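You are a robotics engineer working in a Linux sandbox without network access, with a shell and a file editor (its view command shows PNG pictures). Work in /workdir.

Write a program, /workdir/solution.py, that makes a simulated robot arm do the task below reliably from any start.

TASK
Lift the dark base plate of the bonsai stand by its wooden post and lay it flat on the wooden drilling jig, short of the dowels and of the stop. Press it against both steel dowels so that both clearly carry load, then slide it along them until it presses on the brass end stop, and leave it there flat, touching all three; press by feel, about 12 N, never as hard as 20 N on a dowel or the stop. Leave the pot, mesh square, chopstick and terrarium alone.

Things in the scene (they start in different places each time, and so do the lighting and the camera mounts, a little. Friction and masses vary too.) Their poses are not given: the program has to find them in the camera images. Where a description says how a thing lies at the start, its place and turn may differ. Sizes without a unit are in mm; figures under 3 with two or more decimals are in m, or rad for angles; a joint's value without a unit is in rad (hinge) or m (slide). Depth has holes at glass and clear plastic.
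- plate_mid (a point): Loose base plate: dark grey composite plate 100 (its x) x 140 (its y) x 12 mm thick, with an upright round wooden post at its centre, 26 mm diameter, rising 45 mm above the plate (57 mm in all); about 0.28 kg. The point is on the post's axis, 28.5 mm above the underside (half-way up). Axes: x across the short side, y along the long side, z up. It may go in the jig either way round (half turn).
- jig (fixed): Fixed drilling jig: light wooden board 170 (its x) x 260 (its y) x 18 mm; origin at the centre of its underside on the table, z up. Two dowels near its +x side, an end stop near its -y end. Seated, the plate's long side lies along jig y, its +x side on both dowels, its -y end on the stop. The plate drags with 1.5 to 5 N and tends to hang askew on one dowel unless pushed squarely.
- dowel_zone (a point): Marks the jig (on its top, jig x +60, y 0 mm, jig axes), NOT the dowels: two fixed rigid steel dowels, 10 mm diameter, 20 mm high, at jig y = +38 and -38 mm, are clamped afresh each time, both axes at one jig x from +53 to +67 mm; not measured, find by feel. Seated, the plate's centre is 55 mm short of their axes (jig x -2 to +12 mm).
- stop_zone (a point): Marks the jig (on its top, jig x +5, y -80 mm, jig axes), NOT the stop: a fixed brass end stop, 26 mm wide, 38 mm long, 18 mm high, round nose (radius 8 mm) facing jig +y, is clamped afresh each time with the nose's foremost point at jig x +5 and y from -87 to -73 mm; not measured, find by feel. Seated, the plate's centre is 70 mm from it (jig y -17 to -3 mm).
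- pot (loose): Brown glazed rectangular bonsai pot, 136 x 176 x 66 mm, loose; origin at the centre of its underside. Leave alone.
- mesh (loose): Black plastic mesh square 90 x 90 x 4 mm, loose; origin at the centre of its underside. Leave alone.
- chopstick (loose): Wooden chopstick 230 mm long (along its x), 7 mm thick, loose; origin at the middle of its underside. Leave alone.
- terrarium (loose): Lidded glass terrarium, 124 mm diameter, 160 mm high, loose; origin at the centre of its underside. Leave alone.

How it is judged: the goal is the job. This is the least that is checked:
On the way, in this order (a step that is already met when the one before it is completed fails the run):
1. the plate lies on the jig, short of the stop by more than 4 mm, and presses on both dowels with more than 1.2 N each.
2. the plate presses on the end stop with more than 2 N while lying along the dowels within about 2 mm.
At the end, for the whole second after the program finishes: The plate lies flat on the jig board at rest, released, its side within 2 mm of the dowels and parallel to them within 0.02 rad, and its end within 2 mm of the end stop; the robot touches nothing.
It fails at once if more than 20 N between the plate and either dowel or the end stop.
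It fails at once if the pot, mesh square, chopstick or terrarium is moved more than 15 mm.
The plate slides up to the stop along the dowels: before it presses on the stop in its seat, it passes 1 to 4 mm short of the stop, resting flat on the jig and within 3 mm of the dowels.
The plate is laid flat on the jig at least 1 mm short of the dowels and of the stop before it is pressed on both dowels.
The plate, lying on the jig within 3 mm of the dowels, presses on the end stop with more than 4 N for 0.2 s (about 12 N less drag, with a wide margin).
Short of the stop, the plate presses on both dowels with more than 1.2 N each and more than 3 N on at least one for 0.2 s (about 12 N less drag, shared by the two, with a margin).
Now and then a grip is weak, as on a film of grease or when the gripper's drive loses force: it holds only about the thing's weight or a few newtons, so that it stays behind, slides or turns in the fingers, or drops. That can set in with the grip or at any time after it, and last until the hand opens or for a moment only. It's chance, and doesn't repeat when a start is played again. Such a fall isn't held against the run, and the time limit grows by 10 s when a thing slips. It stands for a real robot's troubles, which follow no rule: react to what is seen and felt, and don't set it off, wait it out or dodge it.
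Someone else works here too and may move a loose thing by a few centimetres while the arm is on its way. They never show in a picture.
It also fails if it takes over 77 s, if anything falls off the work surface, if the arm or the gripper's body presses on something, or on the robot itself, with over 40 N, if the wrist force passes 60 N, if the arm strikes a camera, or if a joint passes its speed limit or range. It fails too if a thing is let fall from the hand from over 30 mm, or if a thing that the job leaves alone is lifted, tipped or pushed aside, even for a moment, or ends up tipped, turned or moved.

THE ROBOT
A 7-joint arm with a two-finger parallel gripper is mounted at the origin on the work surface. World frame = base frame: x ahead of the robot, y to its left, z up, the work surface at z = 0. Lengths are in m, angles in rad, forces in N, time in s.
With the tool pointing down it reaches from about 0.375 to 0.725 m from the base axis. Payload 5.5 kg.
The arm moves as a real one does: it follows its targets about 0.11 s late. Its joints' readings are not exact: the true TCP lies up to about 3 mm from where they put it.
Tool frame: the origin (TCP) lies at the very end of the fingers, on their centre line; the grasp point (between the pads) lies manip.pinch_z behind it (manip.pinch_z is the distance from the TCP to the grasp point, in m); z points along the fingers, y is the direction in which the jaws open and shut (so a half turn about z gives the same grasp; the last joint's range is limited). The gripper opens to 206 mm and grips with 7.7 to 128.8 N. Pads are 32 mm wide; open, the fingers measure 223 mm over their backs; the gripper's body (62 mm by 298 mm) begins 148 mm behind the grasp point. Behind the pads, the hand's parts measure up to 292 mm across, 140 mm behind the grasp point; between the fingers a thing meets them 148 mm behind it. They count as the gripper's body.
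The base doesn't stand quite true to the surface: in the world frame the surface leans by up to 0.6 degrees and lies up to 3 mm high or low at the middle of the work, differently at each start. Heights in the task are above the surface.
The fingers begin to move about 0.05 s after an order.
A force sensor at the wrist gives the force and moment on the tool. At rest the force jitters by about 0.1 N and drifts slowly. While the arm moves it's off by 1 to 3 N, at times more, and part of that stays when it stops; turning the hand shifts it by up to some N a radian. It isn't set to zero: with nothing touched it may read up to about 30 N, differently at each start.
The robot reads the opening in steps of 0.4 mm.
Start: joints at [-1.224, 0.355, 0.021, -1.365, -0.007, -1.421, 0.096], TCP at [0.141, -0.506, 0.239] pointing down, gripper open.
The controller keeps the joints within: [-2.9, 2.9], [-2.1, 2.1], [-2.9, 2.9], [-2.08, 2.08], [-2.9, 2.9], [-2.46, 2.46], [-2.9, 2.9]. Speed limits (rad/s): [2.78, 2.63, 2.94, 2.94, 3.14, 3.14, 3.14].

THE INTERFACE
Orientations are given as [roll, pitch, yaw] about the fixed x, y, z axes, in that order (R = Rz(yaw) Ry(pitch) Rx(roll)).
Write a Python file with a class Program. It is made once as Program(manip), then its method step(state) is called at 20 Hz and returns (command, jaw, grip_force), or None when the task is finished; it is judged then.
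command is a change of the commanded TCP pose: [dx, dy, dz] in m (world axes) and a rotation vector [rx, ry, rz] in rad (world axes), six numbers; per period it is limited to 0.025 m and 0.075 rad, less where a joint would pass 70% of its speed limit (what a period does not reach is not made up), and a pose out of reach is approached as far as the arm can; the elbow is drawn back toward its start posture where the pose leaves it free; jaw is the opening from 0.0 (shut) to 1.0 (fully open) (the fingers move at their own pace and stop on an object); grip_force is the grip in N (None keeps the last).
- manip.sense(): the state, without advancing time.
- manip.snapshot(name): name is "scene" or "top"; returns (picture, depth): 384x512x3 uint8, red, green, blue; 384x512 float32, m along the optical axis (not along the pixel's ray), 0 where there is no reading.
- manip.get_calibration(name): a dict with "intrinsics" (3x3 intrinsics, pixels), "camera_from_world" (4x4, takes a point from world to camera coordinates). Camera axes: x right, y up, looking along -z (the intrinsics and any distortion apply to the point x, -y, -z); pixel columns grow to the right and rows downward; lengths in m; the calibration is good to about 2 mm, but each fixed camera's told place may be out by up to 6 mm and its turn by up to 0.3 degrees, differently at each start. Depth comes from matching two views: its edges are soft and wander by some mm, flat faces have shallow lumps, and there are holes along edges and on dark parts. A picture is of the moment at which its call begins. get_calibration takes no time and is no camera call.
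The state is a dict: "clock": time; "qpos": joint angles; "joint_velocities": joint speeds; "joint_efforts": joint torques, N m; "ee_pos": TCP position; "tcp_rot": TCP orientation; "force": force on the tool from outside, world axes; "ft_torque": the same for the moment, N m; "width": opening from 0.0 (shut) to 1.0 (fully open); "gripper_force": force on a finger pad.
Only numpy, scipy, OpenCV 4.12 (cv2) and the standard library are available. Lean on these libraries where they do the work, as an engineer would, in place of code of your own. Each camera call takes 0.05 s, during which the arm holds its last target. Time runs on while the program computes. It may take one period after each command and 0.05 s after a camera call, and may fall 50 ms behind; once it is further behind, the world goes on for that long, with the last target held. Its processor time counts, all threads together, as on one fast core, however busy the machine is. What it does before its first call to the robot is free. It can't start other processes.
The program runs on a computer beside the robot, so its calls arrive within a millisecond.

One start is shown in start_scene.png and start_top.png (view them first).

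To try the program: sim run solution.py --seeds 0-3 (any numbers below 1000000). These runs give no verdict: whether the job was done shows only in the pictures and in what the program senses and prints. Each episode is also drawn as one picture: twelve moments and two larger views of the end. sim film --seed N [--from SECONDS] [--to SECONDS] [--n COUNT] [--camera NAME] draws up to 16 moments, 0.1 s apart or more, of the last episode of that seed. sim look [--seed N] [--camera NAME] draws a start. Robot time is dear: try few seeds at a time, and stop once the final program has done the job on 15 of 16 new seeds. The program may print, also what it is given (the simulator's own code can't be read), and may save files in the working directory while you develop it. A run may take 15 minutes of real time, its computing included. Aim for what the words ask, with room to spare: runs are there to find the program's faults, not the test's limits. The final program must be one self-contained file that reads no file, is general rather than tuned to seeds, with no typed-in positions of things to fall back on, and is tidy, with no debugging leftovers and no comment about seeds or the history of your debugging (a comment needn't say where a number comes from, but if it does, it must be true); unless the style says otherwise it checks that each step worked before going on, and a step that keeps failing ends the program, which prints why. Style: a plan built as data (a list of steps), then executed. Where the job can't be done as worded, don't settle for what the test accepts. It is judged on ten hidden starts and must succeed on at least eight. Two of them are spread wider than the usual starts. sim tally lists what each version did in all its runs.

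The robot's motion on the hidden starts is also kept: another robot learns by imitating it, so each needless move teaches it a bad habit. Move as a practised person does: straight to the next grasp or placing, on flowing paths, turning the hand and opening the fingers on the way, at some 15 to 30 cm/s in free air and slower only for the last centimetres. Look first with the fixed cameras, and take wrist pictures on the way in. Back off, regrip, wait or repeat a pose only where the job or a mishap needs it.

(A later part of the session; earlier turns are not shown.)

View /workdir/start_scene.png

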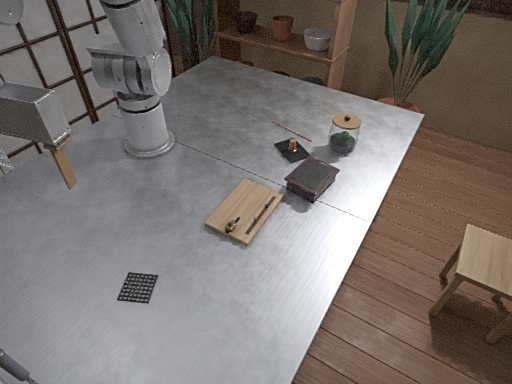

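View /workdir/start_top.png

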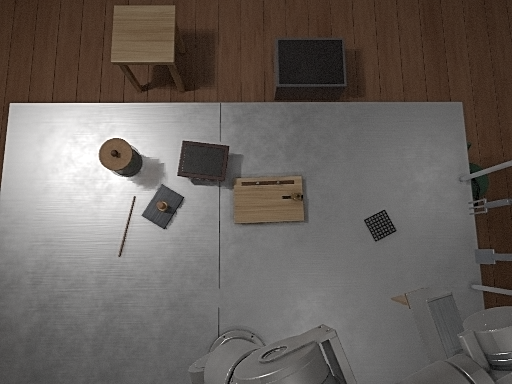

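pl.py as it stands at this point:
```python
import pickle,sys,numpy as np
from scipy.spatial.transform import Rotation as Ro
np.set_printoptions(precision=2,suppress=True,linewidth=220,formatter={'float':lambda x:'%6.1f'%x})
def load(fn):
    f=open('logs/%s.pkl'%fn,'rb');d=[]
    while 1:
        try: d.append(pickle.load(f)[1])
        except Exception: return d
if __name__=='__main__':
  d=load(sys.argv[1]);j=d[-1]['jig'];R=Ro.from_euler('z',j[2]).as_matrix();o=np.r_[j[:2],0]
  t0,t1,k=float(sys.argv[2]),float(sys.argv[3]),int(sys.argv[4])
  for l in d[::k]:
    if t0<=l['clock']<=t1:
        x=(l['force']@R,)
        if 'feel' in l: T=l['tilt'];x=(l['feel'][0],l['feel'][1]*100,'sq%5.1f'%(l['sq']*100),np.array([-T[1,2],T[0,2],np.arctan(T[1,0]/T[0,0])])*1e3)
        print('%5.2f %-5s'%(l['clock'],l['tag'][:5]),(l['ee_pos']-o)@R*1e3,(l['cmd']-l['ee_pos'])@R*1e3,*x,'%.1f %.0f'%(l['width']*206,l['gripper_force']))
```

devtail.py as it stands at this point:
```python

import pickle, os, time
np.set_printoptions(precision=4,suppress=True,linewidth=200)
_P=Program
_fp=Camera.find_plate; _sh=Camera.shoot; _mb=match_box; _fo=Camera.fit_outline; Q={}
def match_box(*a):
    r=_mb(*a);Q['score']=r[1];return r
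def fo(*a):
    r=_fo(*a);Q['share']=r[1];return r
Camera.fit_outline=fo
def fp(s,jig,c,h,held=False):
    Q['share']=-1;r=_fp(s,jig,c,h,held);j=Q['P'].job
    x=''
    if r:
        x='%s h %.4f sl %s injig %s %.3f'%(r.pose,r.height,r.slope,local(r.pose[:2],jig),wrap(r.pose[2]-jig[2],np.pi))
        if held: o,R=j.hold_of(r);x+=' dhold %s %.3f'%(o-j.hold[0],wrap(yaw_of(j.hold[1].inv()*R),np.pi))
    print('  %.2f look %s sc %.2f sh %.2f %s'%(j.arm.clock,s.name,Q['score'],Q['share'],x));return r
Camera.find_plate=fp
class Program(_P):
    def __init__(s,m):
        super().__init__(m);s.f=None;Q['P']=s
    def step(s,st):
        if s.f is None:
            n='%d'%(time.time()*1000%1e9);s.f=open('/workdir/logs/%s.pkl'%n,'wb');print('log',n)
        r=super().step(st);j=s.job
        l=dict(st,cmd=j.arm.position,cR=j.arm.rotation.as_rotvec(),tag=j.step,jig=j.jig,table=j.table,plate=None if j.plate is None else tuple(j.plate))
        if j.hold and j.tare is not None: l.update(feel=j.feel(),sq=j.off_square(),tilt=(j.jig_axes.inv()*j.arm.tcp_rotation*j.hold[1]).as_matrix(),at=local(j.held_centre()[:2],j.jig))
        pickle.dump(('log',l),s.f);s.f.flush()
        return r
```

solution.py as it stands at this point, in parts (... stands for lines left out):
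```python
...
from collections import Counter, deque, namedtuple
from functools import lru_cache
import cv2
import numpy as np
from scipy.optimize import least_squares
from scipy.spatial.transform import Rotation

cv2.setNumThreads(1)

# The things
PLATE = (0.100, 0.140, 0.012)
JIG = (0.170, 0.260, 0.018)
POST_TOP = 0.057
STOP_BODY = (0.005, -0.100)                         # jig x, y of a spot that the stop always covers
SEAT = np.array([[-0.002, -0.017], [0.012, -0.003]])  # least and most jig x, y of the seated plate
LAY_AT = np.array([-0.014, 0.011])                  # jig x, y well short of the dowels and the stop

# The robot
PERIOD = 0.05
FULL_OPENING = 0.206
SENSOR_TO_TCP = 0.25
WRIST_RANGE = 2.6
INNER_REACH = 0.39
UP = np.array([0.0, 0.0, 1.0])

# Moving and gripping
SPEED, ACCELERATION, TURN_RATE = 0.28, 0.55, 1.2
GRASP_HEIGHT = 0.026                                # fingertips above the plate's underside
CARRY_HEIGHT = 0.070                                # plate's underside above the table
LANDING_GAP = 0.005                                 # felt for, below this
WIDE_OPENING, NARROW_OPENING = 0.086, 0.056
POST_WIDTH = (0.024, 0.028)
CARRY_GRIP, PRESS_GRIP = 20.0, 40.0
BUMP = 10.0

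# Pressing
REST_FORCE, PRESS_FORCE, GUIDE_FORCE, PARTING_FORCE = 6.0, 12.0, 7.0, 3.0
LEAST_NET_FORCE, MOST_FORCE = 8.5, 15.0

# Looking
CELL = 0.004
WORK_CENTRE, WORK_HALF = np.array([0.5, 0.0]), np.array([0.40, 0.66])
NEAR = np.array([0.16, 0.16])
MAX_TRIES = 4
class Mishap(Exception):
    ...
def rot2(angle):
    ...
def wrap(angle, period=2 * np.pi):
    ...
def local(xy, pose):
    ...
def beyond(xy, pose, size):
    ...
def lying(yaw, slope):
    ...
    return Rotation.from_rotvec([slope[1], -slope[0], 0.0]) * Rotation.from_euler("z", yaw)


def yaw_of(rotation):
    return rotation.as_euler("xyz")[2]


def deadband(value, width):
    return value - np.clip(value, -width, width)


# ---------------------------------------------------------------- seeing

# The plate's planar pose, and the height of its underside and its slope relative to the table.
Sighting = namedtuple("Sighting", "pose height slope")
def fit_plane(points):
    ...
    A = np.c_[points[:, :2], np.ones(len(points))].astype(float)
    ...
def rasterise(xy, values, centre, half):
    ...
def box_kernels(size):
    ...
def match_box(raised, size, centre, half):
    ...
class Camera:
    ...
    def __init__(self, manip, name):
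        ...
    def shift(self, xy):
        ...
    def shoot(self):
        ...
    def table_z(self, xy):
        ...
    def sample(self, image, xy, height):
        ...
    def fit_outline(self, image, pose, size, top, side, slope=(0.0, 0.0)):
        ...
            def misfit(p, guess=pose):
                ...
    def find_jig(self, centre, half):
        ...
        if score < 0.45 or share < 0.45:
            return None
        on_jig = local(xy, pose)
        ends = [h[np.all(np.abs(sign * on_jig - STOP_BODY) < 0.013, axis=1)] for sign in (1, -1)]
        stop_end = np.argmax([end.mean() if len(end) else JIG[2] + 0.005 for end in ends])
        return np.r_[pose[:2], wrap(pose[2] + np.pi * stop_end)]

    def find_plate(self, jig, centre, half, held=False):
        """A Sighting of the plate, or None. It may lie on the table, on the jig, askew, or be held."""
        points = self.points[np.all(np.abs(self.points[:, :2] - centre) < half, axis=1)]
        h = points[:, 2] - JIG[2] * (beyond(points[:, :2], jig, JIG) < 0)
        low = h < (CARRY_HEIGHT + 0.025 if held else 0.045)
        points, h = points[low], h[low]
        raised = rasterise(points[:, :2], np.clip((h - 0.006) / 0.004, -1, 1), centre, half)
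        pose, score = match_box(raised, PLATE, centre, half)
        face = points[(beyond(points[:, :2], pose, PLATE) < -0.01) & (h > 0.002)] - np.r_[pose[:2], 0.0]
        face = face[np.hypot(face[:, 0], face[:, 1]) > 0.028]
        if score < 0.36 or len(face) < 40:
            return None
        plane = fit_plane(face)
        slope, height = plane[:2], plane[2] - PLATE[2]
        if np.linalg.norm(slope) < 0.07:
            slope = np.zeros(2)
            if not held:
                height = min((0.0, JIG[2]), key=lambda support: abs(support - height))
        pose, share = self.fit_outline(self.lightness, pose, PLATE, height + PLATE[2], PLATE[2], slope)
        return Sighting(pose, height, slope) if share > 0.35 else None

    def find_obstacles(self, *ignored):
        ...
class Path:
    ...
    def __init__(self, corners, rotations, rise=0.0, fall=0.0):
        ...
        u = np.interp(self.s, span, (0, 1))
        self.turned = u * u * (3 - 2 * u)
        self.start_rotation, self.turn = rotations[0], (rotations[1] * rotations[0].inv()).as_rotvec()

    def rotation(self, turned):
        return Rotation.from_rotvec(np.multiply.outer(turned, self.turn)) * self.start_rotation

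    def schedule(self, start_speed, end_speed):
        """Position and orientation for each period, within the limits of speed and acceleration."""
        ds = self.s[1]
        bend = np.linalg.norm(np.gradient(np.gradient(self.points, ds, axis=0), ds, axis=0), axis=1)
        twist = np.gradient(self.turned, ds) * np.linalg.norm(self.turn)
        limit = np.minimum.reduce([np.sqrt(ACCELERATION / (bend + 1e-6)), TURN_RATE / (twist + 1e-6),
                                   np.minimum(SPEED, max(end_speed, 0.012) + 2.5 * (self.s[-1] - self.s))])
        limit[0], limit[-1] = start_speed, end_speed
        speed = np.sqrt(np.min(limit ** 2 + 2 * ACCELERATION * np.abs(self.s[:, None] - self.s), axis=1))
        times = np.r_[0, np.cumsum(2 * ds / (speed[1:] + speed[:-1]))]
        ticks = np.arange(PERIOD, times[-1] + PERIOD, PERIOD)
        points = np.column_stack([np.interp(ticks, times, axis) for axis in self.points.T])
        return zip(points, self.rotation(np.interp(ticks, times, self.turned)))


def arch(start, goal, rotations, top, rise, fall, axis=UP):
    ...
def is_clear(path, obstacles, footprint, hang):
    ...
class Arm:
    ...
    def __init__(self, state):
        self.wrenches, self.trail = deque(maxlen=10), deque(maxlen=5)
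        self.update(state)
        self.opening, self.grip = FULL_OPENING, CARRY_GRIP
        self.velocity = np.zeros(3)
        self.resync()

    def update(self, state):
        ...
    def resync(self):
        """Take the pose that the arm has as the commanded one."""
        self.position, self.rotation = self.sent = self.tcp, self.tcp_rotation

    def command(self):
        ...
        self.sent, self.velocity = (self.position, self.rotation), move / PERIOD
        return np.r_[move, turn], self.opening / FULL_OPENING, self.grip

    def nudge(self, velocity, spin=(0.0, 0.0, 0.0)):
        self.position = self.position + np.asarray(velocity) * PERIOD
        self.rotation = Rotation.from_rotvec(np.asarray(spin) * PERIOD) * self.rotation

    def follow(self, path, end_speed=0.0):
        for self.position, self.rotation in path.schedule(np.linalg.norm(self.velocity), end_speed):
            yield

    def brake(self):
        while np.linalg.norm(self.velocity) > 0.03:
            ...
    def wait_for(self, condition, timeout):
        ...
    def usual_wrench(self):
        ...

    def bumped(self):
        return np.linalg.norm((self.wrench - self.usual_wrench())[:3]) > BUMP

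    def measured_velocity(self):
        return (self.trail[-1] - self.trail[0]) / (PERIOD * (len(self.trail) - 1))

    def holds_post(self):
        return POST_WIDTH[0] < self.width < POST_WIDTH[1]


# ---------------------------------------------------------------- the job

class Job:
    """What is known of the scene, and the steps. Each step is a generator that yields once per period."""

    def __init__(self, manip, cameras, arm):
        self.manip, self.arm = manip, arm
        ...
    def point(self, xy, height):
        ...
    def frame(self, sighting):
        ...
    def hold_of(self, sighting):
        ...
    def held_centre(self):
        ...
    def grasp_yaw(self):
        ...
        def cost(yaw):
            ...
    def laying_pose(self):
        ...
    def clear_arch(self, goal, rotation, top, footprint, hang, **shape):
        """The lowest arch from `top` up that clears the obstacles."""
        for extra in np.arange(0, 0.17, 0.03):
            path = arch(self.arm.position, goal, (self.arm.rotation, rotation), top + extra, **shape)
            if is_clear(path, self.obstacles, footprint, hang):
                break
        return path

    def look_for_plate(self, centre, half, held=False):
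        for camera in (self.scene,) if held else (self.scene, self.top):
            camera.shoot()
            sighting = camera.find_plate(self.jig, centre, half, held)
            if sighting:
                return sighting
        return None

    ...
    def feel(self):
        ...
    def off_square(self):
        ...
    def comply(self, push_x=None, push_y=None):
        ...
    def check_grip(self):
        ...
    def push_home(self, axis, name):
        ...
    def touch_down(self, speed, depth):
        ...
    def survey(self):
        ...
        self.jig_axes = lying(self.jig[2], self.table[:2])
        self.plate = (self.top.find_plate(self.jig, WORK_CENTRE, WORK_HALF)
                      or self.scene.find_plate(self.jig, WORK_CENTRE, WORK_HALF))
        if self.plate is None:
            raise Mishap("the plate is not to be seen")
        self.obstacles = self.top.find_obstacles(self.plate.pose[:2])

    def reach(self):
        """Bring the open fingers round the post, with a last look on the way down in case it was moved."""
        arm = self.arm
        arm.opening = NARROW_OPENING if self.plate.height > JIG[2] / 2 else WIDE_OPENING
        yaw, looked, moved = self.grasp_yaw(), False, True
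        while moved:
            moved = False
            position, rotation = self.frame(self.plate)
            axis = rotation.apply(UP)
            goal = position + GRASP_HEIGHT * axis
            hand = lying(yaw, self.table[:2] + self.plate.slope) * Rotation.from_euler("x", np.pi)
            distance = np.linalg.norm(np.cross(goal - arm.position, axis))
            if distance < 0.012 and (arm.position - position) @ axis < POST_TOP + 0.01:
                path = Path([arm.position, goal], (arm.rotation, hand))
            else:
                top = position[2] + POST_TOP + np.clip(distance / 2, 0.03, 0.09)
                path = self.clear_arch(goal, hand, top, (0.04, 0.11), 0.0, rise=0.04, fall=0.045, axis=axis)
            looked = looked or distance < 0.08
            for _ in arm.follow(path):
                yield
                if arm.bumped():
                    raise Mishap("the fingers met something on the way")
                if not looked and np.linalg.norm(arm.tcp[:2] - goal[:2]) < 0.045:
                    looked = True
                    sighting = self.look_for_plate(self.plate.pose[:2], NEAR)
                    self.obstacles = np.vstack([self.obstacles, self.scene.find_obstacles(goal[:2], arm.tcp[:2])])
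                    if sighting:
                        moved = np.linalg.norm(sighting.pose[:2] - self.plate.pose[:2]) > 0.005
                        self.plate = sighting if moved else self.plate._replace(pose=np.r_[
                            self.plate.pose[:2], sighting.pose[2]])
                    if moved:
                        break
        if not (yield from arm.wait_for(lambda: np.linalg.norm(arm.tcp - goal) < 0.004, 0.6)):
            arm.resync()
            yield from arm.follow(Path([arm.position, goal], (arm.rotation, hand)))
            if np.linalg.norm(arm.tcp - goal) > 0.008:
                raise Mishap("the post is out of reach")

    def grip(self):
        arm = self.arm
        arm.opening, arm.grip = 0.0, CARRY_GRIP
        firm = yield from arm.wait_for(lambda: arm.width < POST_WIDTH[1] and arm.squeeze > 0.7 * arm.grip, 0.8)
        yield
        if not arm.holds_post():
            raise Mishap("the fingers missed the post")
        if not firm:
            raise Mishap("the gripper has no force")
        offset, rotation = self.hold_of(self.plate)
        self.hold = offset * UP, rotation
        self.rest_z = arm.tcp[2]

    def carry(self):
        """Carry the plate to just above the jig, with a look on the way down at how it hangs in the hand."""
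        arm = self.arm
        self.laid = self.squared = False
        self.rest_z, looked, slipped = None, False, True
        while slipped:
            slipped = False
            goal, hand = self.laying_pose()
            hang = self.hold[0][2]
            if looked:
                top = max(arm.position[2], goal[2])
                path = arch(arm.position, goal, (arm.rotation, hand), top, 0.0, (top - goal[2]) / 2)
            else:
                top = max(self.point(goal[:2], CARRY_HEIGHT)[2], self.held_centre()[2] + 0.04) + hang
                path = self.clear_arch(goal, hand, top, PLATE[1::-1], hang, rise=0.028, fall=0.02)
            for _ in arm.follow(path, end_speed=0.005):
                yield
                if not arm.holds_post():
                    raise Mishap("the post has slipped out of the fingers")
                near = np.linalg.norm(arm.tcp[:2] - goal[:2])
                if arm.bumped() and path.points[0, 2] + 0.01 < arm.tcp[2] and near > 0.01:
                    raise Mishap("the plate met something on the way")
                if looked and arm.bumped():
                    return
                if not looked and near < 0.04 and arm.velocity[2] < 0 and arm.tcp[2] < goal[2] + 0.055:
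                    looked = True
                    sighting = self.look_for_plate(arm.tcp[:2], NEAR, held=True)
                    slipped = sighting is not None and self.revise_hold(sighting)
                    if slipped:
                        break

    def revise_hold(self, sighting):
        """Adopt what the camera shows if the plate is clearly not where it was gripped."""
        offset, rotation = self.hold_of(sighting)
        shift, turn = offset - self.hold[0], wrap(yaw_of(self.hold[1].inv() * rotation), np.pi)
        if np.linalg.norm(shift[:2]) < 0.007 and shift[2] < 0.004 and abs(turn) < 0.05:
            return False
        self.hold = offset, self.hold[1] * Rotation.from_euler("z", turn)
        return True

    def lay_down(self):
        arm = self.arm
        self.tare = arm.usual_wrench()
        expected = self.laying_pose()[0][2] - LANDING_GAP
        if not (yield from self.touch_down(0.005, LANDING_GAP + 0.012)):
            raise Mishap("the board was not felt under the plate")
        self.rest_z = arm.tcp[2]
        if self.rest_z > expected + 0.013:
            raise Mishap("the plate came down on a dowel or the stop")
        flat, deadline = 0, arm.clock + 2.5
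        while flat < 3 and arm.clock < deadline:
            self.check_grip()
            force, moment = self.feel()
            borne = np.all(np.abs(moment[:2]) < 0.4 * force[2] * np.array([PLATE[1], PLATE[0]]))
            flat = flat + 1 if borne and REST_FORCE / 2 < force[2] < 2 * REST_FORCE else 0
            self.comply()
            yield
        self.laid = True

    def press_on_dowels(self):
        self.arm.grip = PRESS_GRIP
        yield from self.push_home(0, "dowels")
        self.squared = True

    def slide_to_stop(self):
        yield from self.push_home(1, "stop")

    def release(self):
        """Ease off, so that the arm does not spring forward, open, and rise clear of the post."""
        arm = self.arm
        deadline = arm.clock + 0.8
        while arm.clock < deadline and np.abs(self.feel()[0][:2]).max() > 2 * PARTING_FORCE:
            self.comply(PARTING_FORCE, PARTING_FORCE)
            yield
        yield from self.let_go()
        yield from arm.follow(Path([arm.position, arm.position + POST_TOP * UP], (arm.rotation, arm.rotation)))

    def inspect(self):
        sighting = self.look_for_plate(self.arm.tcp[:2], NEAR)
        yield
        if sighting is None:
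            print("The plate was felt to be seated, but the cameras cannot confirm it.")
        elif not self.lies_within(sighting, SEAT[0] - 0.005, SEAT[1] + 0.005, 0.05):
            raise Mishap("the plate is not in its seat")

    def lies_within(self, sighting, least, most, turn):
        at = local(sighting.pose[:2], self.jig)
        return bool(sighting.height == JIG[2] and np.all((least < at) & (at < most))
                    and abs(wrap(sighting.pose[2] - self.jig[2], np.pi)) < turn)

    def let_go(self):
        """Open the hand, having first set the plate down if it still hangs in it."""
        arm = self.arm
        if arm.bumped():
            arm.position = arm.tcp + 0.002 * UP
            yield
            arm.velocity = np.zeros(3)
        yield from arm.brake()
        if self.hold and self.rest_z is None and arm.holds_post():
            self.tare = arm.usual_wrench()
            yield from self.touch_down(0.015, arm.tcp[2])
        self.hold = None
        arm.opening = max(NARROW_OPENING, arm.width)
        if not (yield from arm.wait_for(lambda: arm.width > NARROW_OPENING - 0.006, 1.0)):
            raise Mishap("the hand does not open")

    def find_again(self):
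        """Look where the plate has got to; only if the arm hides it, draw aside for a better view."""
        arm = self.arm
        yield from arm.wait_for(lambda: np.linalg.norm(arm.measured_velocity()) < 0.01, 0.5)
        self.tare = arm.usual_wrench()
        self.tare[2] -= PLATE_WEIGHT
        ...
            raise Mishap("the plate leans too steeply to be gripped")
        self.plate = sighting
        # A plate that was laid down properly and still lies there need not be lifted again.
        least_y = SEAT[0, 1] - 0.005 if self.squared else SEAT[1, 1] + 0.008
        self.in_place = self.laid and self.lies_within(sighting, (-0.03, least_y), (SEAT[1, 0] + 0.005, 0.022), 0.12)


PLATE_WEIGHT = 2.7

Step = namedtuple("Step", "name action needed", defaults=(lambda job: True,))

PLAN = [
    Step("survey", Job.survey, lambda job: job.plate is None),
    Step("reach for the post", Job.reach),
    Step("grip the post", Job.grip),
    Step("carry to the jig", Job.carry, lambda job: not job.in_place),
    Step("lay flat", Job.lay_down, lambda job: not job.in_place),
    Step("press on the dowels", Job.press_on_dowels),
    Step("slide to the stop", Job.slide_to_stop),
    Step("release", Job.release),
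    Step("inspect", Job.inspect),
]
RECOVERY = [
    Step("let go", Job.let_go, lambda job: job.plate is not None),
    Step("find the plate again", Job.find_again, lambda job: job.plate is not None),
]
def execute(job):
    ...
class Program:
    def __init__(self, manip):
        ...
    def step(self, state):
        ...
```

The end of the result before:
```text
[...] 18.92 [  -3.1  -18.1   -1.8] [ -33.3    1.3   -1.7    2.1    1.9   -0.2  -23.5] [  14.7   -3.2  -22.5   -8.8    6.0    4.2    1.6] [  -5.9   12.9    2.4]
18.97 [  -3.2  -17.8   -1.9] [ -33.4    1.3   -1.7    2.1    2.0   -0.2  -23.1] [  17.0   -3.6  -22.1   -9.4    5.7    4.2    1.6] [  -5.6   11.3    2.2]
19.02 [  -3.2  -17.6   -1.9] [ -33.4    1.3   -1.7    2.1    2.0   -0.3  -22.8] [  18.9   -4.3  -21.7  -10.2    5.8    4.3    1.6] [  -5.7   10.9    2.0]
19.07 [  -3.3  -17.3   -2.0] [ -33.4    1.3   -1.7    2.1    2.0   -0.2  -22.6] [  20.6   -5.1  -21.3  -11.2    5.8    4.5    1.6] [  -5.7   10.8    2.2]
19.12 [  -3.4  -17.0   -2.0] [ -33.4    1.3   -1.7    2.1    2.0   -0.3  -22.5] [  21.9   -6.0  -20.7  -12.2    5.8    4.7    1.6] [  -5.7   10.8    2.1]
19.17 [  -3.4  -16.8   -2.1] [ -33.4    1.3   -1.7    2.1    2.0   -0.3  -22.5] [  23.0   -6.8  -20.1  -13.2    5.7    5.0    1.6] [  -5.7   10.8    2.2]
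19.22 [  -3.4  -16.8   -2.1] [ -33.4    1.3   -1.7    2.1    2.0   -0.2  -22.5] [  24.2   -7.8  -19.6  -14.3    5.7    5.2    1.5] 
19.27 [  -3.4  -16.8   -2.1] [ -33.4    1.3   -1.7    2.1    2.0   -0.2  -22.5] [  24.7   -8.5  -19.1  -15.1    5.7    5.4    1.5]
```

```bash
cd /workdir; python3 - <<'E'
s=open('solution.py').read()
def rep(a,b):
    global s
    assert s.count(a)==1,(a,s.count(a)); s=s.replace(a,b)
def between(a,b,new):
    global s
    i=s.index(a);j=s.index(b,i);s=s[:i]+new+s[j:]
rep("SENSOR_TO_TCP = 0.25","SENSOR_TO_TCP = 0.28")
rep("POST_TOP = 0.057\n","PLATE_WEIGHT = 2.7\nPOST_TOP = 0.057\n")
rep("PLATE_WEIGHT = 2.7\n\nStep","Step")
between("REST_FORCE, PRESS","# Looking","""PRESS_FORCE = 12.0
LEAST_NET_FORCE, MOST_FORCE = 8.0, 13.5             # pushed beyond the drag; pushed at most
# The joints stick, and jolt when they break free, so these two are left alone within their bands.
REST_BAND = (5.0, 11.0)                             # down on the board
GUIDE_BAND = (4.0, 9.0)                             # against the dowels while sliding

""")
rep("""def deadband(value, width):
    return value - np.clip(value, -width, width)
""",'''def excess(value, low, high):
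    """How far a value lies outside a band, signed."""
    return value - np.clip(value, low, high)
''')
between("    def find_plate(","        points = self.points[np.all",'''    def find_plate(self, jig, centre, half, held=False, may_lean=False):
        """A Sighting of the plate, or None. It lies flat on table or jig unless it is held or may lean."""
''')
between("        if score < 0.36","        pose, share = self.fit_outline(self.lightness",'''        if score < 0.3 or len(face) < 40:
            return None
        plane = fit_plane(face)
        slope, height = plane[:2], plane[2] - PLATE[2]
        if not may_lean or np.linalg.norm(slope) < 0.1:
            slope = np.zeros(2)
            if not held:
                height = min((0.0, JIG[2]), key=lambda support: abs(support - height))
''')
between("    def schedule(","        ds = self.s[1]",'''    def schedule(self, start_speed, touch_speed):
        """Position and orientation for each period, within the limits of speed and acceleration.

        With a `touch_speed`, the last centimetres slow down to it; without, the hand just stops.
        """
''')
between("        limit = np.minimum.reduce","        speed = np.sqrt(np.min",'''        limit = np.minimum(SPEED, np.minimum(np.sqrt(ACCELERATION / (bend + 1e-6)), TURN_RATE / (twist + 1e-6)))
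        if touch_speed:
            limit = np.minimum(limit, touch_speed + 3.5 * (self.s[-1] - self.s))
        limit[0], limit[-1] = start_speed, touch_speed
''')
between("    def follow(","            yield",'''    def follow(self, path, touch_speed=0.0):
        for self.position, self.rotation in path.schedule(np.linalg.norm(self.velocity), touch_speed):
''')
rep('''        self.velocity = np.zeros(3)
        self.resync()
''','''        self.resync()
''')
rep('''        self.position, self.rotation = self.sent = self.tcp, self.tcp_rotation
''','''        self.halt()
        self.sent = self.position, self.rotation

    def halt(self):
        """Order the arm to stay where it is."""
        self.position, self.rotation, self.velocity = self.tcp, self.tcp_rotation, np.zeros(3)
''')
rep('''"""Take the pose that the arm has as the commanded one."""''','''"""Take it that the pose the arm has is the one it was sent to."""''')
rep('''    def holds_post(self):
        return POST_WIDTH[0] < self.width < POST_WIDTH[1]
''','''    def holds_post(self):
        return 0.7 * POST_WIDTH[0] < self.width < POST_WIDTH[1]

    def holds_post_fully(self):
        return POST_WIDTH[0] < self.width < POST_WIDTH[1]
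''')
between("    def look_for_plate(","    # Steps",'''    def look_for_plate(self, centre, half, held=False, may_lean=False):
        for camera in (self.scene,) if held else (self.scene, self.top):
            camera.shoot()
            sighting = camera.find_plate(self.jig, centre, half, held, may_lean)
            if sighting:
                return sighting
        return None

    def plate_was_moved(self):
        """Look at the plate that is being reached for, and note it if it lies elsewhere now."""
        sighting = self.look_for_plate(self.plate.pose[:2], NEAR)
        if sighting is None:
            return False
        change = sighting.pose - self.plate.pose
        moved = np.linalg.norm(change[:2]) > 0.007 or abs(wrap(change[2], np.pi)) > 0.08
        if moved:
            self.plate = sighting
        return moved

    def plate_has_slipped(self):
        """Look at the held plate, and note it if it clearly does not hang as it was gripped."""
        sighting = self.look_for_plate(self.arm.tcp[:2], NEAR, held=True)
        if sighting is None:
            return False
        offset, rotation = self.hold_of(sighting)
        shift, turn = offset - self.hold[0], wrap(yaw_of(self.hold[1].inv() * rotation), np.pi)
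        slipped = np.linalg.norm(shift[:2]) > 0.007 or shift[2] > 0.004 or abs(turn) > 0.06
        if slipped:
            self.hold = offset, self.hold[1] * Rotation.from_euler("z", turn)
        return slipped

    def lies_within(self, sighting, least, most, turn):
        at = local(sighting.pose[:2], self.jig)
        return bool(sighting.height == JIG[2] and np.all((least < at) & (at < most))
                    and abs(wrap(sighting.pose[2] - self.jig[2], np.pi)) < turn)

    # Feeling

    def feel(self):
        """Force on the plate, and moment about the centre of its underside, in jig axes."""
        force, moment = np.split(self.arm.wrench - self.tare, 2)
        lever = self.arm.tcp_rotation.apply(self.hold[0] + SENSOR_TO_TCP * UP)
        return self.jig_axes.inv().apply([force, moment - np.cross(lever, force)])

    def tipping(self):
        """About jig x and y: 0 when the board bears the plate near its middle, +-1 when on an edge only."""
        force, moment = self.feel()
        full = max(force[2], REST_BAND[0]) * np.array([PLATE[1], PLATE[0]]) / 2
        allowed = 0.5 * full + 0.012 * np.abs(force[1::-1])
        return np.clip(excess(moment[:2], -allowed, allowed) / (0.5 * full), -1, 1)

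    def off_square(self):
        """Moment about the middle between the dowels: zero when they share the load evenly."""
        force, moment = self.feel()
        return moment[2] - np.cross([PLATE[0] / 2, -local(self.held_centre()[:2], self.jig)[1], 0.0], force)[2]

    def comply(self, to_dowels=None, to_stop=None, level=False, square=False):
        """One period of force control: keep the pushes along jig +x, -y and -z within their bands."""
        signs = np.array([1, -1, -1])
        pushes = -signs * self.feel()[0]
        error = np.array([0.0 if band is None else -excess(push, *band)
                          for push, band in zip(pushes, (to_dowels, to_stop, REST_BAND))])
        velocity = signs * np.clip(error * ([0.4, 0.35, 0.4] + np.abs(error) * [0.04, 0.03, 0.02]), -7, 7) / 1000
        askew = excess(self.off_square(), -0.03, 0.03) if square else 0.0
        spin = np.r_[0.03 * level * self.tipping(), np.clip(askew * (0.06 + 0.4 * abs(askew)), -0.06, 0.06)]
        self.arm.nudge(*self.jig_axes.apply([velocity, spin]))

    def check_grip(self):
        self.weak_periods = self.weak_periods + 1 if self.arm.squeeze < 0.4 * CARRY_GRIP else 0
        if not self.arm.holds_post_fully():
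            raise Mishap("the post is slipping out of the fingers")
        if self.weak_periods > 5:
            raise Mishap("the gripper has lost its force")
        if self.arm.tcp[2] < self.rest_z - 0.005:
            raise Mishap("the fingers slide down the post")

    def push_home(self, axis, name, control, is_square):
        """Push along jig +x (axis 0) or -y (axis 1) until the plate stands firm under the full force."""
        arm, sign = self.arm, (1, -1)[axis]
        farthest = (SEAT[1, 0], SEAT[0, 1])[axis]
        drags, firm, deadline = [], 0, arm.clock + 14.0
        while firm < 8:
            self.check_grip()
            if sign * (local(self.held_centre()[:2], self.jig)[axis] - farthest) > 0.014:
                raise Mishap(f"the hand went past where the {name} can be")
            if arm.clock > deadline:
                raise Mishap(f"the plate does not settle against the {name}")
            force = self.feel()[0]
            push = -sign * force[axis]
            speed = sign * self.jig_axes.inv().apply(arm.measured_velocity())[axis]
            if speed > 0.003:
                drags.append(push)
            target = np.clip(np.median(drags or [0.0]) + LEAST_NET_FORCE, PRESS_FORCE, MOST_FORCE)
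            standing = push > target - 1.5 and speed < 0.001 and force[2] > PLATE_WEIGHT / 2 and is_square(force)
            firm = firm + 1 if standing else max(firm - 2, 0)
            control((target, target))
            yield

    def touch_down(self, speed, depth):
        """Lower the held plate until it touches something."""
        floor = self.arm.position[2] - depth
        while (self.arm.wrench - self.tare)[2] < 2.0:
            if self.arm.position[2] < floor or not self.arm.holds_post():
                return False
            self.arm.nudge(-speed * UP)
            yield
        self.arm.position = self.arm.position + 0.1 * speed * UP    # take back the arm's lag
        return True

''')
between("    def reach(self):","Step = namedtuple",'''    def reach(self):
        """Bring the open fingers round the post, looking on the way down in case the plate was moved."""
        arm = self.arm
        arm.opening = NARROW_OPENING if self.plate.height > JIG[2] / 2 else WIDE_OPENING
        yaw = self.grasp_yaw()
        far = np.linalg.norm(self.plate.pose[:2] - arm.tcp[:2]) > 0.1
        looks = deque([0.105, 0.012] if far and not self.plate.slope.any() else [])    # distances from the grasp
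        moved = True
        while moved:
            moved = False
            position, rotation = self.frame(self.plate)
            axis = rotation.apply(UP)
            goal = position + GRASP_HEIGHT * axis
            hand = lying(yaw, self.table[:2] + self.plate.slope) * Rotation.from_euler("x", np.pi)
            aside, across, below = np.abs(arm.rotation.inv().apply(goal - arm.position))
            if across < arm.opening / 2 - 0.016 and aside < 0.05 and below < POST_TOP - GRASP_HEIGHT:
                path = Path([arm.position, goal], (arm.rotation, hand))
            else:
                top = position[2] + POST_TOP + np.clip(np.hypot(aside, across) / 2, 0.03, 0.09)
                path = self.clear_arch(goal, hand, top, (0.04, 0.11), 0.0, rise=0.04, fall=0.045, axis=axis)
            for _ in arm.follow(path, touch_speed=0.015):
                yield
                if arm.bumped():
                    raise Mishap("the fingers met something on the way")
                if looks and np.linalg.norm(arm.tcp - goal) < looks[0]:
                    looks.popleft()
                    moved = self.plate_was_moved()
                    if looks:
                        self.obstacles = np.vstack([self.obstacles, self.scene.find_obstacles(goal[:2], arm.tcp[:2])])
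                    if moved:
                        break
        if not (yield from arm.wait_for(lambda: np.linalg.norm(arm.tcp - goal) < 0.004, 0.6)):
            arm.resync()
            yield from arm.follow(Path([arm.position, goal], (arm.rotation, hand)), touch_speed=0.015)
            if np.linalg.norm(arm.tcp - goal) > 0.008:
                raise Mishap("the post is out of reach")

    def grip(self):
        arm = self.arm
        self.tare = arm.usual_wrench() - np.r_[PLATE_WEIGHT * UP, 0, 0, 0]
        arm.opening, arm.grip = 0.0, CARRY_GRIP
        firm = yield from arm.wait_for(lambda: arm.width < POST_WIDTH[1] and arm.squeeze > 0.7 * arm.grip, 0.8)
        yield
        if not arm.holds_post_fully():
            raise Mishap("the fingers missed the post")
        if not firm:
            raise Mishap("the gripper has no force")
        offset, rotation = self.hold_of(self.plate)
        self.hold, self.rest_z = (offset * UP, rotation), arm.tcp[2]

    def carry(self):
        """Carry the plate to just above the jig, with a look on the way down at how it hangs in the hand."""
        arm = self.arm
        lifted_z, self.rest_z = arm.tcp[2] + 0.01, None
        self.laid = self.squared = False
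        goal, hand = self.laying_pose()
        hang = self.hold[0][2]
        top = max(self.point(goal[:2], CARRY_HEIGHT)[2], self.held_centre()[2] + 0.04) + hang
        path = self.clear_arch(goal, hand, top, PLATE[1::-1], hang, rise=0.028, fall=0.02)
        motion, looked = arm.follow(path, touch_speed=LANDING_SPEED), False
        while next(motion, "arrived") is None:
            yield
            if not arm.holds_post():
                raise Mishap("the post has slipped out of the fingers")
            if looked and arm.bumped():
                arm.halt()
                return
            if arm.tcp[2] > lifted_z and arm.bumped():
                raise Mishap("the plate met something on the way")
            if not looked and arm.velocity[2] < 0 and np.linalg.norm(arm.tcp - goal) < 0.05:
                looked = True
                if self.plate_has_slipped():
                    goal, hand = self.laying_pose()
                    top = max(arm.position[2], goal[2] + 0.005)
                    path = arch(arm.position, goal, (arm.rotation, hand), top, 0.0, (top - goal[2]) / 2)
                    motion = arm.follow(path, touch_speed=LANDING_SPEED)

    def lay_down(self):
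        """Feel for the board, then let the plate tip until the board bears it flat."""
        arm = self.arm
        self.tare = arm.usual_wrench()
        expected = self.laying_pose()[0][2] - LANDING_GAP
        if not (yield from self.touch_down(LANDING_SPEED, LANDING_GAP + 0.012)):
            raise Mishap("the board was not felt under the plate")
        self.rest_z = arm.tcp[2]
        if self.rest_z > expected + 0.013:
            raise Mishap("the plate came down on a dowel or the stop")
        flat, deadline = 0, arm.clock + 5.0
        while flat < 3:
            self.check_grip()
            if arm.clock > deadline:
                raise Mishap("the plate does not come to lie flat")
            flat = flat + 1 if self.feel()[0][2] > REST_BAND[0] - 1 and np.abs(self.tipping()).max() < 0.4 else 0
            self.comply(level=True)
            yield
        self.laid, self.rest_z = True, arm.tcp[2]

    def press_on_dowels(self):
        """Push sideways, turning the plate until both dowels share the load."""
        self.arm.grip = PRESS_GRIP
        yield from self.push_home(0, "dowels", lambda band: self.comply(to_dowels=band, level=True, square=True),
                                  lambda force: abs(self.off_square()) < 0.010 * abs(force[0]))
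        self.squared = True

    def slide_to_stop(self):
        """Push lengthwise, leaning on the dowels all the way."""
        yield from self.push_home(1, "stop", lambda band: self.comply(to_dowels=GUIDE_BAND, to_stop=band),
                                  lambda force: -force[0] > GUIDE_BAND[0] / 2)

    def release(self):
        arm = self.arm
        yield from self.let_go()
        if arm.width < NARROW_OPENING - 0.01:
            raise Mishap("the hand does not open")
        yield from arm.follow(Path([arm.position, arm.position + POST_TOP * UP], (arm.rotation, arm.rotation)))

    def inspect(self):
        yield from self.arm.wait_for(lambda: np.linalg.norm(self.arm.tcp - self.arm.position) < 0.005, 0.3)
        sighting = self.look_for_plate(self.arm.tcp[:2], NEAR)
        if sighting is None:
            print("The plate was felt to be seated, but the cameras cannot confirm it.")
        elif not self.lies_within(sighting, SEAT[0] - 0.006, SEAT[1] + 0.006, 0.06):
            raise Mishap("the plate is not in its seat")

    def let_go(self):
        """Stop, and open the hand, having first set the plate down if it still hangs in it."""
        arm = self.arm
        if arm.bumped() or np.linalg.norm(arm.velocity) < 0.03:
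            arm.halt()
        yield from arm.brake()
        if self.hold and self.rest_z is None and arm.holds_post():
            self.tare = arm.usual_wrench()
            yield from self.touch_down(2 * LANDING_SPEED, arm.tcp[2])
        self.hold = None
        arm.opening = max(NARROW_OPENING, arm.width)
        yield from arm.wait_for(lambda: arm.width > NARROW_OPENING - 0.01, 1.0)

    def find_again(self):
        """Look where the plate has got to; only if the arm hides it, draw aside for a better view."""
        arm = self.arm
        yield from arm.wait_for(lambda: np.linalg.norm(arm.measured_velocity()) < 0.01, 0.5)
        sighting = self.look_for_plate(arm.tcp[:2], 1.4 * NEAR, may_lean=True)
        if sighting is None:
            bearing = np.arctan2(arm.tcp[1], arm.tcp[0])
            aside = np.r_[rot2(bearing - 0.9 * np.sign(bearing + 0.7)) @ [0.48, 0.0], 0.24]
            yield from arm.follow(arch(arm.position, aside, (arm.rotation, arm.rotation), aside[2], 0.05, 0.0))
            sighting = self.look_for_plate(WORK_CENTRE, WORK_HALF, may_lean=True)
        if sighting is None:
            raise Mishap("the plate is not to be seen")
        if np.linalg.norm(sighting.slope) > 0.45:
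            raise Mishap("the plate leans too steeply to be gripped")
        self.plate = sighting
        # A plate that was laid down properly and still lies there need not be lifted again.
        least_y = SEAT[0, 1] - 0.006 if self.squared else SEAT[1, 1] + 0.008
        self.in_place = self.laid and self.lies_within(sighting, (-0.03, least_y), (SEAT[1, 0] + 0.006, 0.022), 0.15)


''')
rep("LANDING_GAP = 0.005                                 # felt for, below this","LANDING_GAP, LANDING_SPEED = 0.005, 0.005           # the board is felt for from this far above it")
open('solution.py','w').write(s)
s=open('devtail.py').read()
rep("def fp(s,jig,c,h,held=False):","def fp(s,jig,c,h,held=False,ml=False):")
rep("_fp(s,jig,c,h,held)","_fp(s,jig,c,h,held,ml)")
rep("    x=''\n","    x=''\n    pickle.dump(dict(cam={k:v for k,v in vars(s).items() if k not in('manip','rays')},args=(jig,c,h,held,ml),tag=j.step,tcp=j.arm.tcp,t=j.arm.clock),Q['P'].g);Q['P'].g.flush()\n")
rep("print('log',n)","s.g=open('/workdir/logs/%s.img'%n,'wb');print('log',n)")
rep("time.time()*1000%1e9","time.time()*1e6%1e8")
open('devtail.py','w').write(s)
E
cat > summ.py <<'E'
from pl import *
import re,itertools
np.set_printoptions(formatter={'float':lambda x:'%.1f'%x})
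for line in sys.stdin:
    print(line.rstrip()) if 'drawn' not in line else None
    m=re.match(r'\s+log (\d+)',line)
    if not m: continue
    d=load(m[1])
    for tag,g in itertools.groupby(d,key=lambda l:l['tag']):
        g=list(g);x='      | %-6s %.1f-%.1f'%(tag[:6],g[0]['clock'],g[-1]['clock'])
        g=[l for l in g if 'feel' in l]
        if g and tag[:3] in('lay','pre','sli'):
            F=np.array([l['feel'][0]*[-1,1,1] for l in g]);T=g[-1]['tilt']
            x+=' Fmax %s Fend %s Mend %s air %.2f at %s tilt %s'%(F.max(0),F[-4:].mean(0),np.mean([l['feel'][1] for l in g[-4:]],0)*100,(F[:,2]<1).mean(),g[-1]['at']*1e3,np.array([-T[1,2],T[0,2],np.arctan(T[1,0]/T[0,0])])*1e3)
            print(x)
E
cat > go.sh <<'E'
cat solution.py devtail.py $2 > dev.py; sim run dev.py --seeds $1 | python3 summ.py
E
sh go.sh 0-3
```

```text
seed 0: stopped at 55.28 s: the program stopped with an error, or used up its computing time (55.28 s, 0.43 s of it while the program computed)
  peaks (forces smoothed over 0.04 s; joint_speed as a share of its limit): {'wrist_N': 59.29, 'joint_speed': 0.35}
  printed:
    Traceback (most recent call last):
      File "/workdir/dev.py", line 836, in step
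        r=super().step(st);j=s.job
      File "/workdir/dev.py", line 808, in step
        for _ in self.script:
                 ^^^^^^^^^^^
      File "/workdir/dev.py", line 784, in execute
        yield from step.action(job)
      File "/workdir/dev.py", line 741, in find_again
        sighting = self.look_for_plate(arm.tcp[:2], 1.4 * NEAR, may_lean=True)
      File "/workdir/dev.py", line 467, in look_for_plate
        sighting = camera.find_plate(self.jig, centre, half, held, may_lean)
      File "/workdir/dev.py", line 824, in fp
        pickle.dump(dict(cam={k:v for k,v in vars(s).items() if k not in('manip','rays')},args=(jig,c,h,held,ml),tag=j.step,tcp=j.arm.tcp,t=j.arm.clock),Q['P'].g);Q['P'].g.flush()
        ~~~~~~~~~~~^^^^^^^^^^^^^^^^^^^^^^^^^^^^^^^^^^^^^^^^^^^^^^^^^^^^^^^^^^^^^^^^^^^^^^^^^^^^^^^^^^^^^^^^^^^^^^^^^^^^^^^^^^^^^^^^^^^^^^^^^^^^^^^^^^^^^^^^^^^^^^^
    OSError: [Errno 27] File too large
    log 83905561
      | lay fl 9.0-10.5 Fmax [2.6 1.8 14.2] Fend [0.8 0.3 5.5] Mend [-2.7 14.5 0.0] air 0.68 at [-13.5 10.6] tilt [0.9 -0.5 -0.1]
      | press  10.6-15.2 Fmax [18.0 0.9 21.7] Fend [11.5 -1.6 4.6] Mend [2.0 -12.9 -14.4] air 0.00 at [5.2 10.4] tilt [0.9 5.9 15.2]
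      | slide  15.2-20.4 Fmax [13.2 11.0 17.1] Fend [10.6 10.8 16.8] Mend [-31.9 -18.0 -23.4] air 0.00 at [4.9 -2.3] tilt [5.0 4.1 24.6]
      | press  30.2-34.5 Fmax [23.3 3.1 28.5] Fend [12.7 0.1 7.4] Mend [7.7 -1.3 8.2] air 0.09 at [5.0 -5.1] tilt [-0.0 -1.4 5.2]
      | slide  34.6-37.1 Fmax [14.8 12.5 14.5] Fend [11.6 12.4 12.4] Mend [-19.5 5.5 -20.8] air 0.00 at [5.1 -5.2] tilt [4.1 -2.3 13.1]
      | press  47.0-51.5 Fmax [21.5 2.8 25.6] Fend [12.2 0.7 7.0] Mend [-9.2 -7.8 11.7] air 0.08 at [5.0 -5.1] tilt [-0.0 -1.5 3.1]
      | slide  51.6-54.0 Fmax [15.0 11.0 14.5] Fend [8.2 10.8 6.2] Mend [-25.1 10.4 -17.0] air 0.00 at [5.0 -5.3] tilt [3.7 -2.4 11.3]
      0.05 look top sc 0.72 sh 0.93 [0.6511 0.2552 1.9745] h 0.0000 sl [0. 0.] injig [-0.0417  0.5103] -0.875
      4.02 look scene sc 0.60 sh 0.65 [0.6516 0.2561 1.9747] h 0.0000 sl [0. 0.] injig [-0.0415  0.5113] -0.875
      4.72 look scene sc 0.48 sh 0.68 [0.6511 0.2574 1.976 ] h 0.0000 sl [0. 0.] injig [-0.0423  0.5124] -0.873
      8.12 look scene sc 0.39 sh 0.47 [ 0.541  -0.2276  2.8353] h 0.0709 sl [0. 0.] injig [-0.0079  0.0162] -0.014 dhold [0.0011 0.0027 0.0002] -0.012
      21.27 look scene sc 0.57 sh 0.44 [ 0.5578 -0.2538  2.7607] h 0.0180 sl [0. 0.] injig [ 0.0156 -0.004 ] -0.089
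    21.3 s, inspect: the plate is not in its seat.
      21.57 look scene sc 0.60 sh 0.45 [ 0.5571 -0.2535  2.7889] h 0.0180 sl [0. 0.] injig [ 0.0149 -0.0039] -0.060
    23.6 s, grip the post: the fingers missed the post.
      23.72 look scene sc 0.50 sh 0.33
      23.72 look top sc 0.17 sh -1.00
      26.67 look scene sc 0.66 sh 0.86 [ 0.552  -0.2526  2.8542] h 0.0180 sl [0. 0.] injig [ 0.0097 -0.0045] 0.005
      28.85 look scene sc 0.65 sh 0.75 [ 0.5533 -0.253   2.8448] h 0.0180 sl [0. 0.] injig [ 0.0111 -0.0046] -0.004
      29.60 look scene sc 0.50 sh 0.33
      29.60 look top sc 0.15 sh -1.00
      38.05 look scene sc 0.58 sh 0.46 [ 0.558  -0.2546  2.7693] h 0.0180 sl [0. 0.] injig [ 0.0161 -0.0047] -0.080
    38.0 s, inspect: the plate is not in its seat.
      38.30 look scene sc 0.57 sh 0.57 [ 0.562  -0.2557  2.8193] h 0.0180 sl [0. 0.] injig [ 0.0203 -0.0046] -0.030
    40.4 s, grip the post: the fingers missed the post.
      40.45 look scene sc 0.49 sh 0.38 [ 0.5577 -0.28    2.0274] h 0.0180 sl [0. 0.] injig [ 0.0231 -0.0291] -0.822
    40.5 s, reach for the post: the fingers met something on the way.
      40.55 look scene sc 0.49 sh 0.29
      40.55 look top sc 0.19 sh -1.00
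      43.50 look scene sc 0.67 sh 0.80 [ 0.552  -0.2527  2.8531] h 0.0180 sl [0. 0.] injig [ 0.0098 -0.0046] 0.004
      45.68 look scene sc 0.65 sh 0.81 [ 0.5517 -0.2523  2.8569] h 0.0180 sl [0. 0.] injig [ 0.0094 -0.0043] 0.008
      46.38 look scene sc 0.47 sh 0.34
      46.38 look top sc 0.13 sh -1.00
      54.93 look scene sc 0.59 sh 0.54 [ 0.561  -0.2555  2.8054] h 0.0180 sl [0. 0.] injig [ 0.0193 -0.0048] -0.044
    54.9 s, inspect: the plate is not in its seat.
seed 1: ran (21.57 s, 0.27 s of it while the program computed)
  peaks (forces smoothed over 0.04 s; joint_speed as a share of its limit): {'wrist_N': 20.26, 'joint_speed': 0.19}
  printed:
    log 83900070
      | lay fl 7.3-8.5 Fmax [1.6 2.2 14.0] Fend [0.7 1.1 8.3] Mend [-0.0 1.0 -0.3] air 0.88 at [-14.0 10.5] tilt [-1.1 0.0 0.0]
      | press  8.6-12.1 Fmax [11.1 2.9 25.2] Fend [11.0 1.1 11.3] Mend [7.7 -29.5 -7.9] air 0.00 at [-0.1 10.5] tilt [-1.2 3.4 -4.4]
      | slide  12.1-19.3 Fmax [11.2 11.2 12.9] Fend [9.1 11.1 11.3] Mend [-19.6 -31.3 -0.1] air 0.00 at [-0.1 -16.5] tilt [1.8 3.2 -5.1]
      0.05 look top sc 0.71 sh 0.91 [0.4844 0.1354 0.6462] h 0.0000 sl [0. 0.] injig [-0.0459  0.257 ] 0.376
      3.42 look scene sc 0.66 sh 0.84 [0.4855 0.1347 0.6482] h 0.0000 sl [0. 0.] injig [-0.0449  0.2561] 0.378
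      4.12 look scene sc 0.64 sh 0.69 [0.4855 0.1353 0.6247] h 0.0000 sl [0. 0.] injig [-0.0448  0.2566] 0.355
      6.32 look scene sc 0.46 sh 0.31
      20.22 look scene sc 0.62 sh 0.53 [ 0.6058 -0.1157  0.2719] h 0.0180 sl [0. 0.] injig [ 0.0043 -0.0174] 0.002
    The plate is seated against both dowels and the stop.
seed 2: ran (21.13 s, 0.28 s of it while the program computed)
  peaks (forces smoothed over 0.04 s; joint_speed as a share of its limit): {'wrist_N': 21.16, 'joint_speed': 0.27}; upsets: ['plate was moved 19 mm at 3.7 s']
  printed:
    log 83895495
      | lay fl 8.8-10.1 Fmax [2.2 1.5 13.5] Fend [1.6 1.0 10.1] Mend [-3.0 5.2 -1.1] air 0.85 at [-13.7 10.6] tilt [-1.1 -0.2 -0.0]
      | press  10.1-14.6 Fmax [10.8 2.1 21.9] Fend [10.8 -0.9 8.9] Mend [-5.4 -26.6 -9.8] air 0.00 at [5.1 9.9] tilt [-1.8 3.5 11.6]
      | slide  14.6-18.9 Fmax [15.8 12.9 18.8] Fend [11.6 12.6 8.7] Mend [-40.9 -10.9 -30.3] air 0.41 at [5.2 -7.1] tilt [-0.2 2.6 18.2]
      0.05 look top sc 0.73 sh 1.00 [0.532  0.3132 3.0243] h 0.0000 sl [0. 0.] injig [-0.1779  0.4504] 0.128
      4.08 look scene sc 0.65 sh 0.74 [0.5498 0.3063 3.037 ] h 0.0000 sl [0. 0.] injig [-0.1589  0.448 ] 0.141
      4.88 look scene sc 0.55 sh 0.66 [0.5498 0.3073 3.0497] h 0.0000 sl [0. 0.] injig [-0.1592  0.4491] 0.154
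      7.83 look scene sc 0.41 sh 0.64 [ 0.5847 -0.1326  2.894 ] h 0.0571 sl [0. 0.] injig [-0.0183  0.0308] -0.002 dhold [-0.0013 -0.0023  0.0074] 0.001
      19.78 look scene sc 0.60 sh 0.70 [ 0.6004 -0.1763  2.8856] h 0.0180 sl [0. 0.] injig [ 0.0075 -0.0077] -0.010
    The plate is seated against both dowels and the stop.
seed 3: ran (33.95 s, 0.3 s of it while the program computed)
  peaks (forces smoothed over 0.04 s; joint_speed as a share of its limit): {'wrist_N': 45.83, 'joint_speed': 0.43}; upsets: ['plate was moved 25 mm at 2.7 s']
  printed:
    log 83905576
      | lay fl 7.8-9.1 Fmax [1.5 1.4 6.3] Fend [1.0 1.1 5.1] Mend [-10.5 -1.4 1.0] air 0.73 at [-14.1 10.6] tilt [-1.0 0.3 -0.1]
      | press  9.2-23.1 Fmax [14.6 1.1 9.9] Fend [12.9 -0.7 7.4] Mend [-10.8 -14.0 0.8] air 0.00 at [-1.5 10.6] tilt [0.5 5.0 155.7]
      | press  24.1-25.3 Fmax [21.7 1.5 43.7] Fend [12.2 -3.2 4.8] Mend [-3.5 -0.1 -39.8] air 0.00 at [-2.3 13.3] tilt [1.8 -0.2 16.7]
      | slide  25.4-31.7 Fmax [16.6 11.6 33.7] Fend [9.9 11.5 11.8] Mend [-29.7 50.8 -16.9] air 0.37 at [-2.1 -16.8] tilt [0.8 -10.9 19.0]
      0.05 look top sc 0.75 sh 0.96 [0.5605 0.1446 2.4682] h 0.0000 sl [0. 0.] injig [0.0526 0.3065] -0.724
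      3.55 look scene sc 0.60 sh 0.62 [0.5449 0.1665 2.4894] h 0.0000 sl [0. 0.] injig [0.0381 0.3291] -0.703
      4.40 look scene sc 0.54 sh 0.68 [0.5453 0.1673 2.4915] h 0.0000 sl [0. 0.] injig [0.0385 0.3299] -0.700
      6.85 look scene sc 0.38 sh 0.29
    23.2 s, press on the dowels: the plate does not settle against the dowels.
      23.40 look scene sc 0.61 sh 0.62 [ 0.5253 -0.1521  0.041 ] h 0.0180 sl [0. 0.] injig [0.0025 0.0119] -0.009
    23.5 s, reach for the post: the fingers met something on the way.
      23.50 look scene sc 0.62 sh 0.60 [ 0.5249 -0.1519  0.0488] h 0.0180 sl [0. 0.] injig [0.0021 0.0121] -0.002
      32.60 look scene sc 0.59 sh 0.71 [ 0.5257 -0.1794  0.0488] h 0.0180 sl [0. 0.] injig [ 0.0015 -0.0153] -0.002
    The plate is seated against both dowels and the stop.
4 run
```

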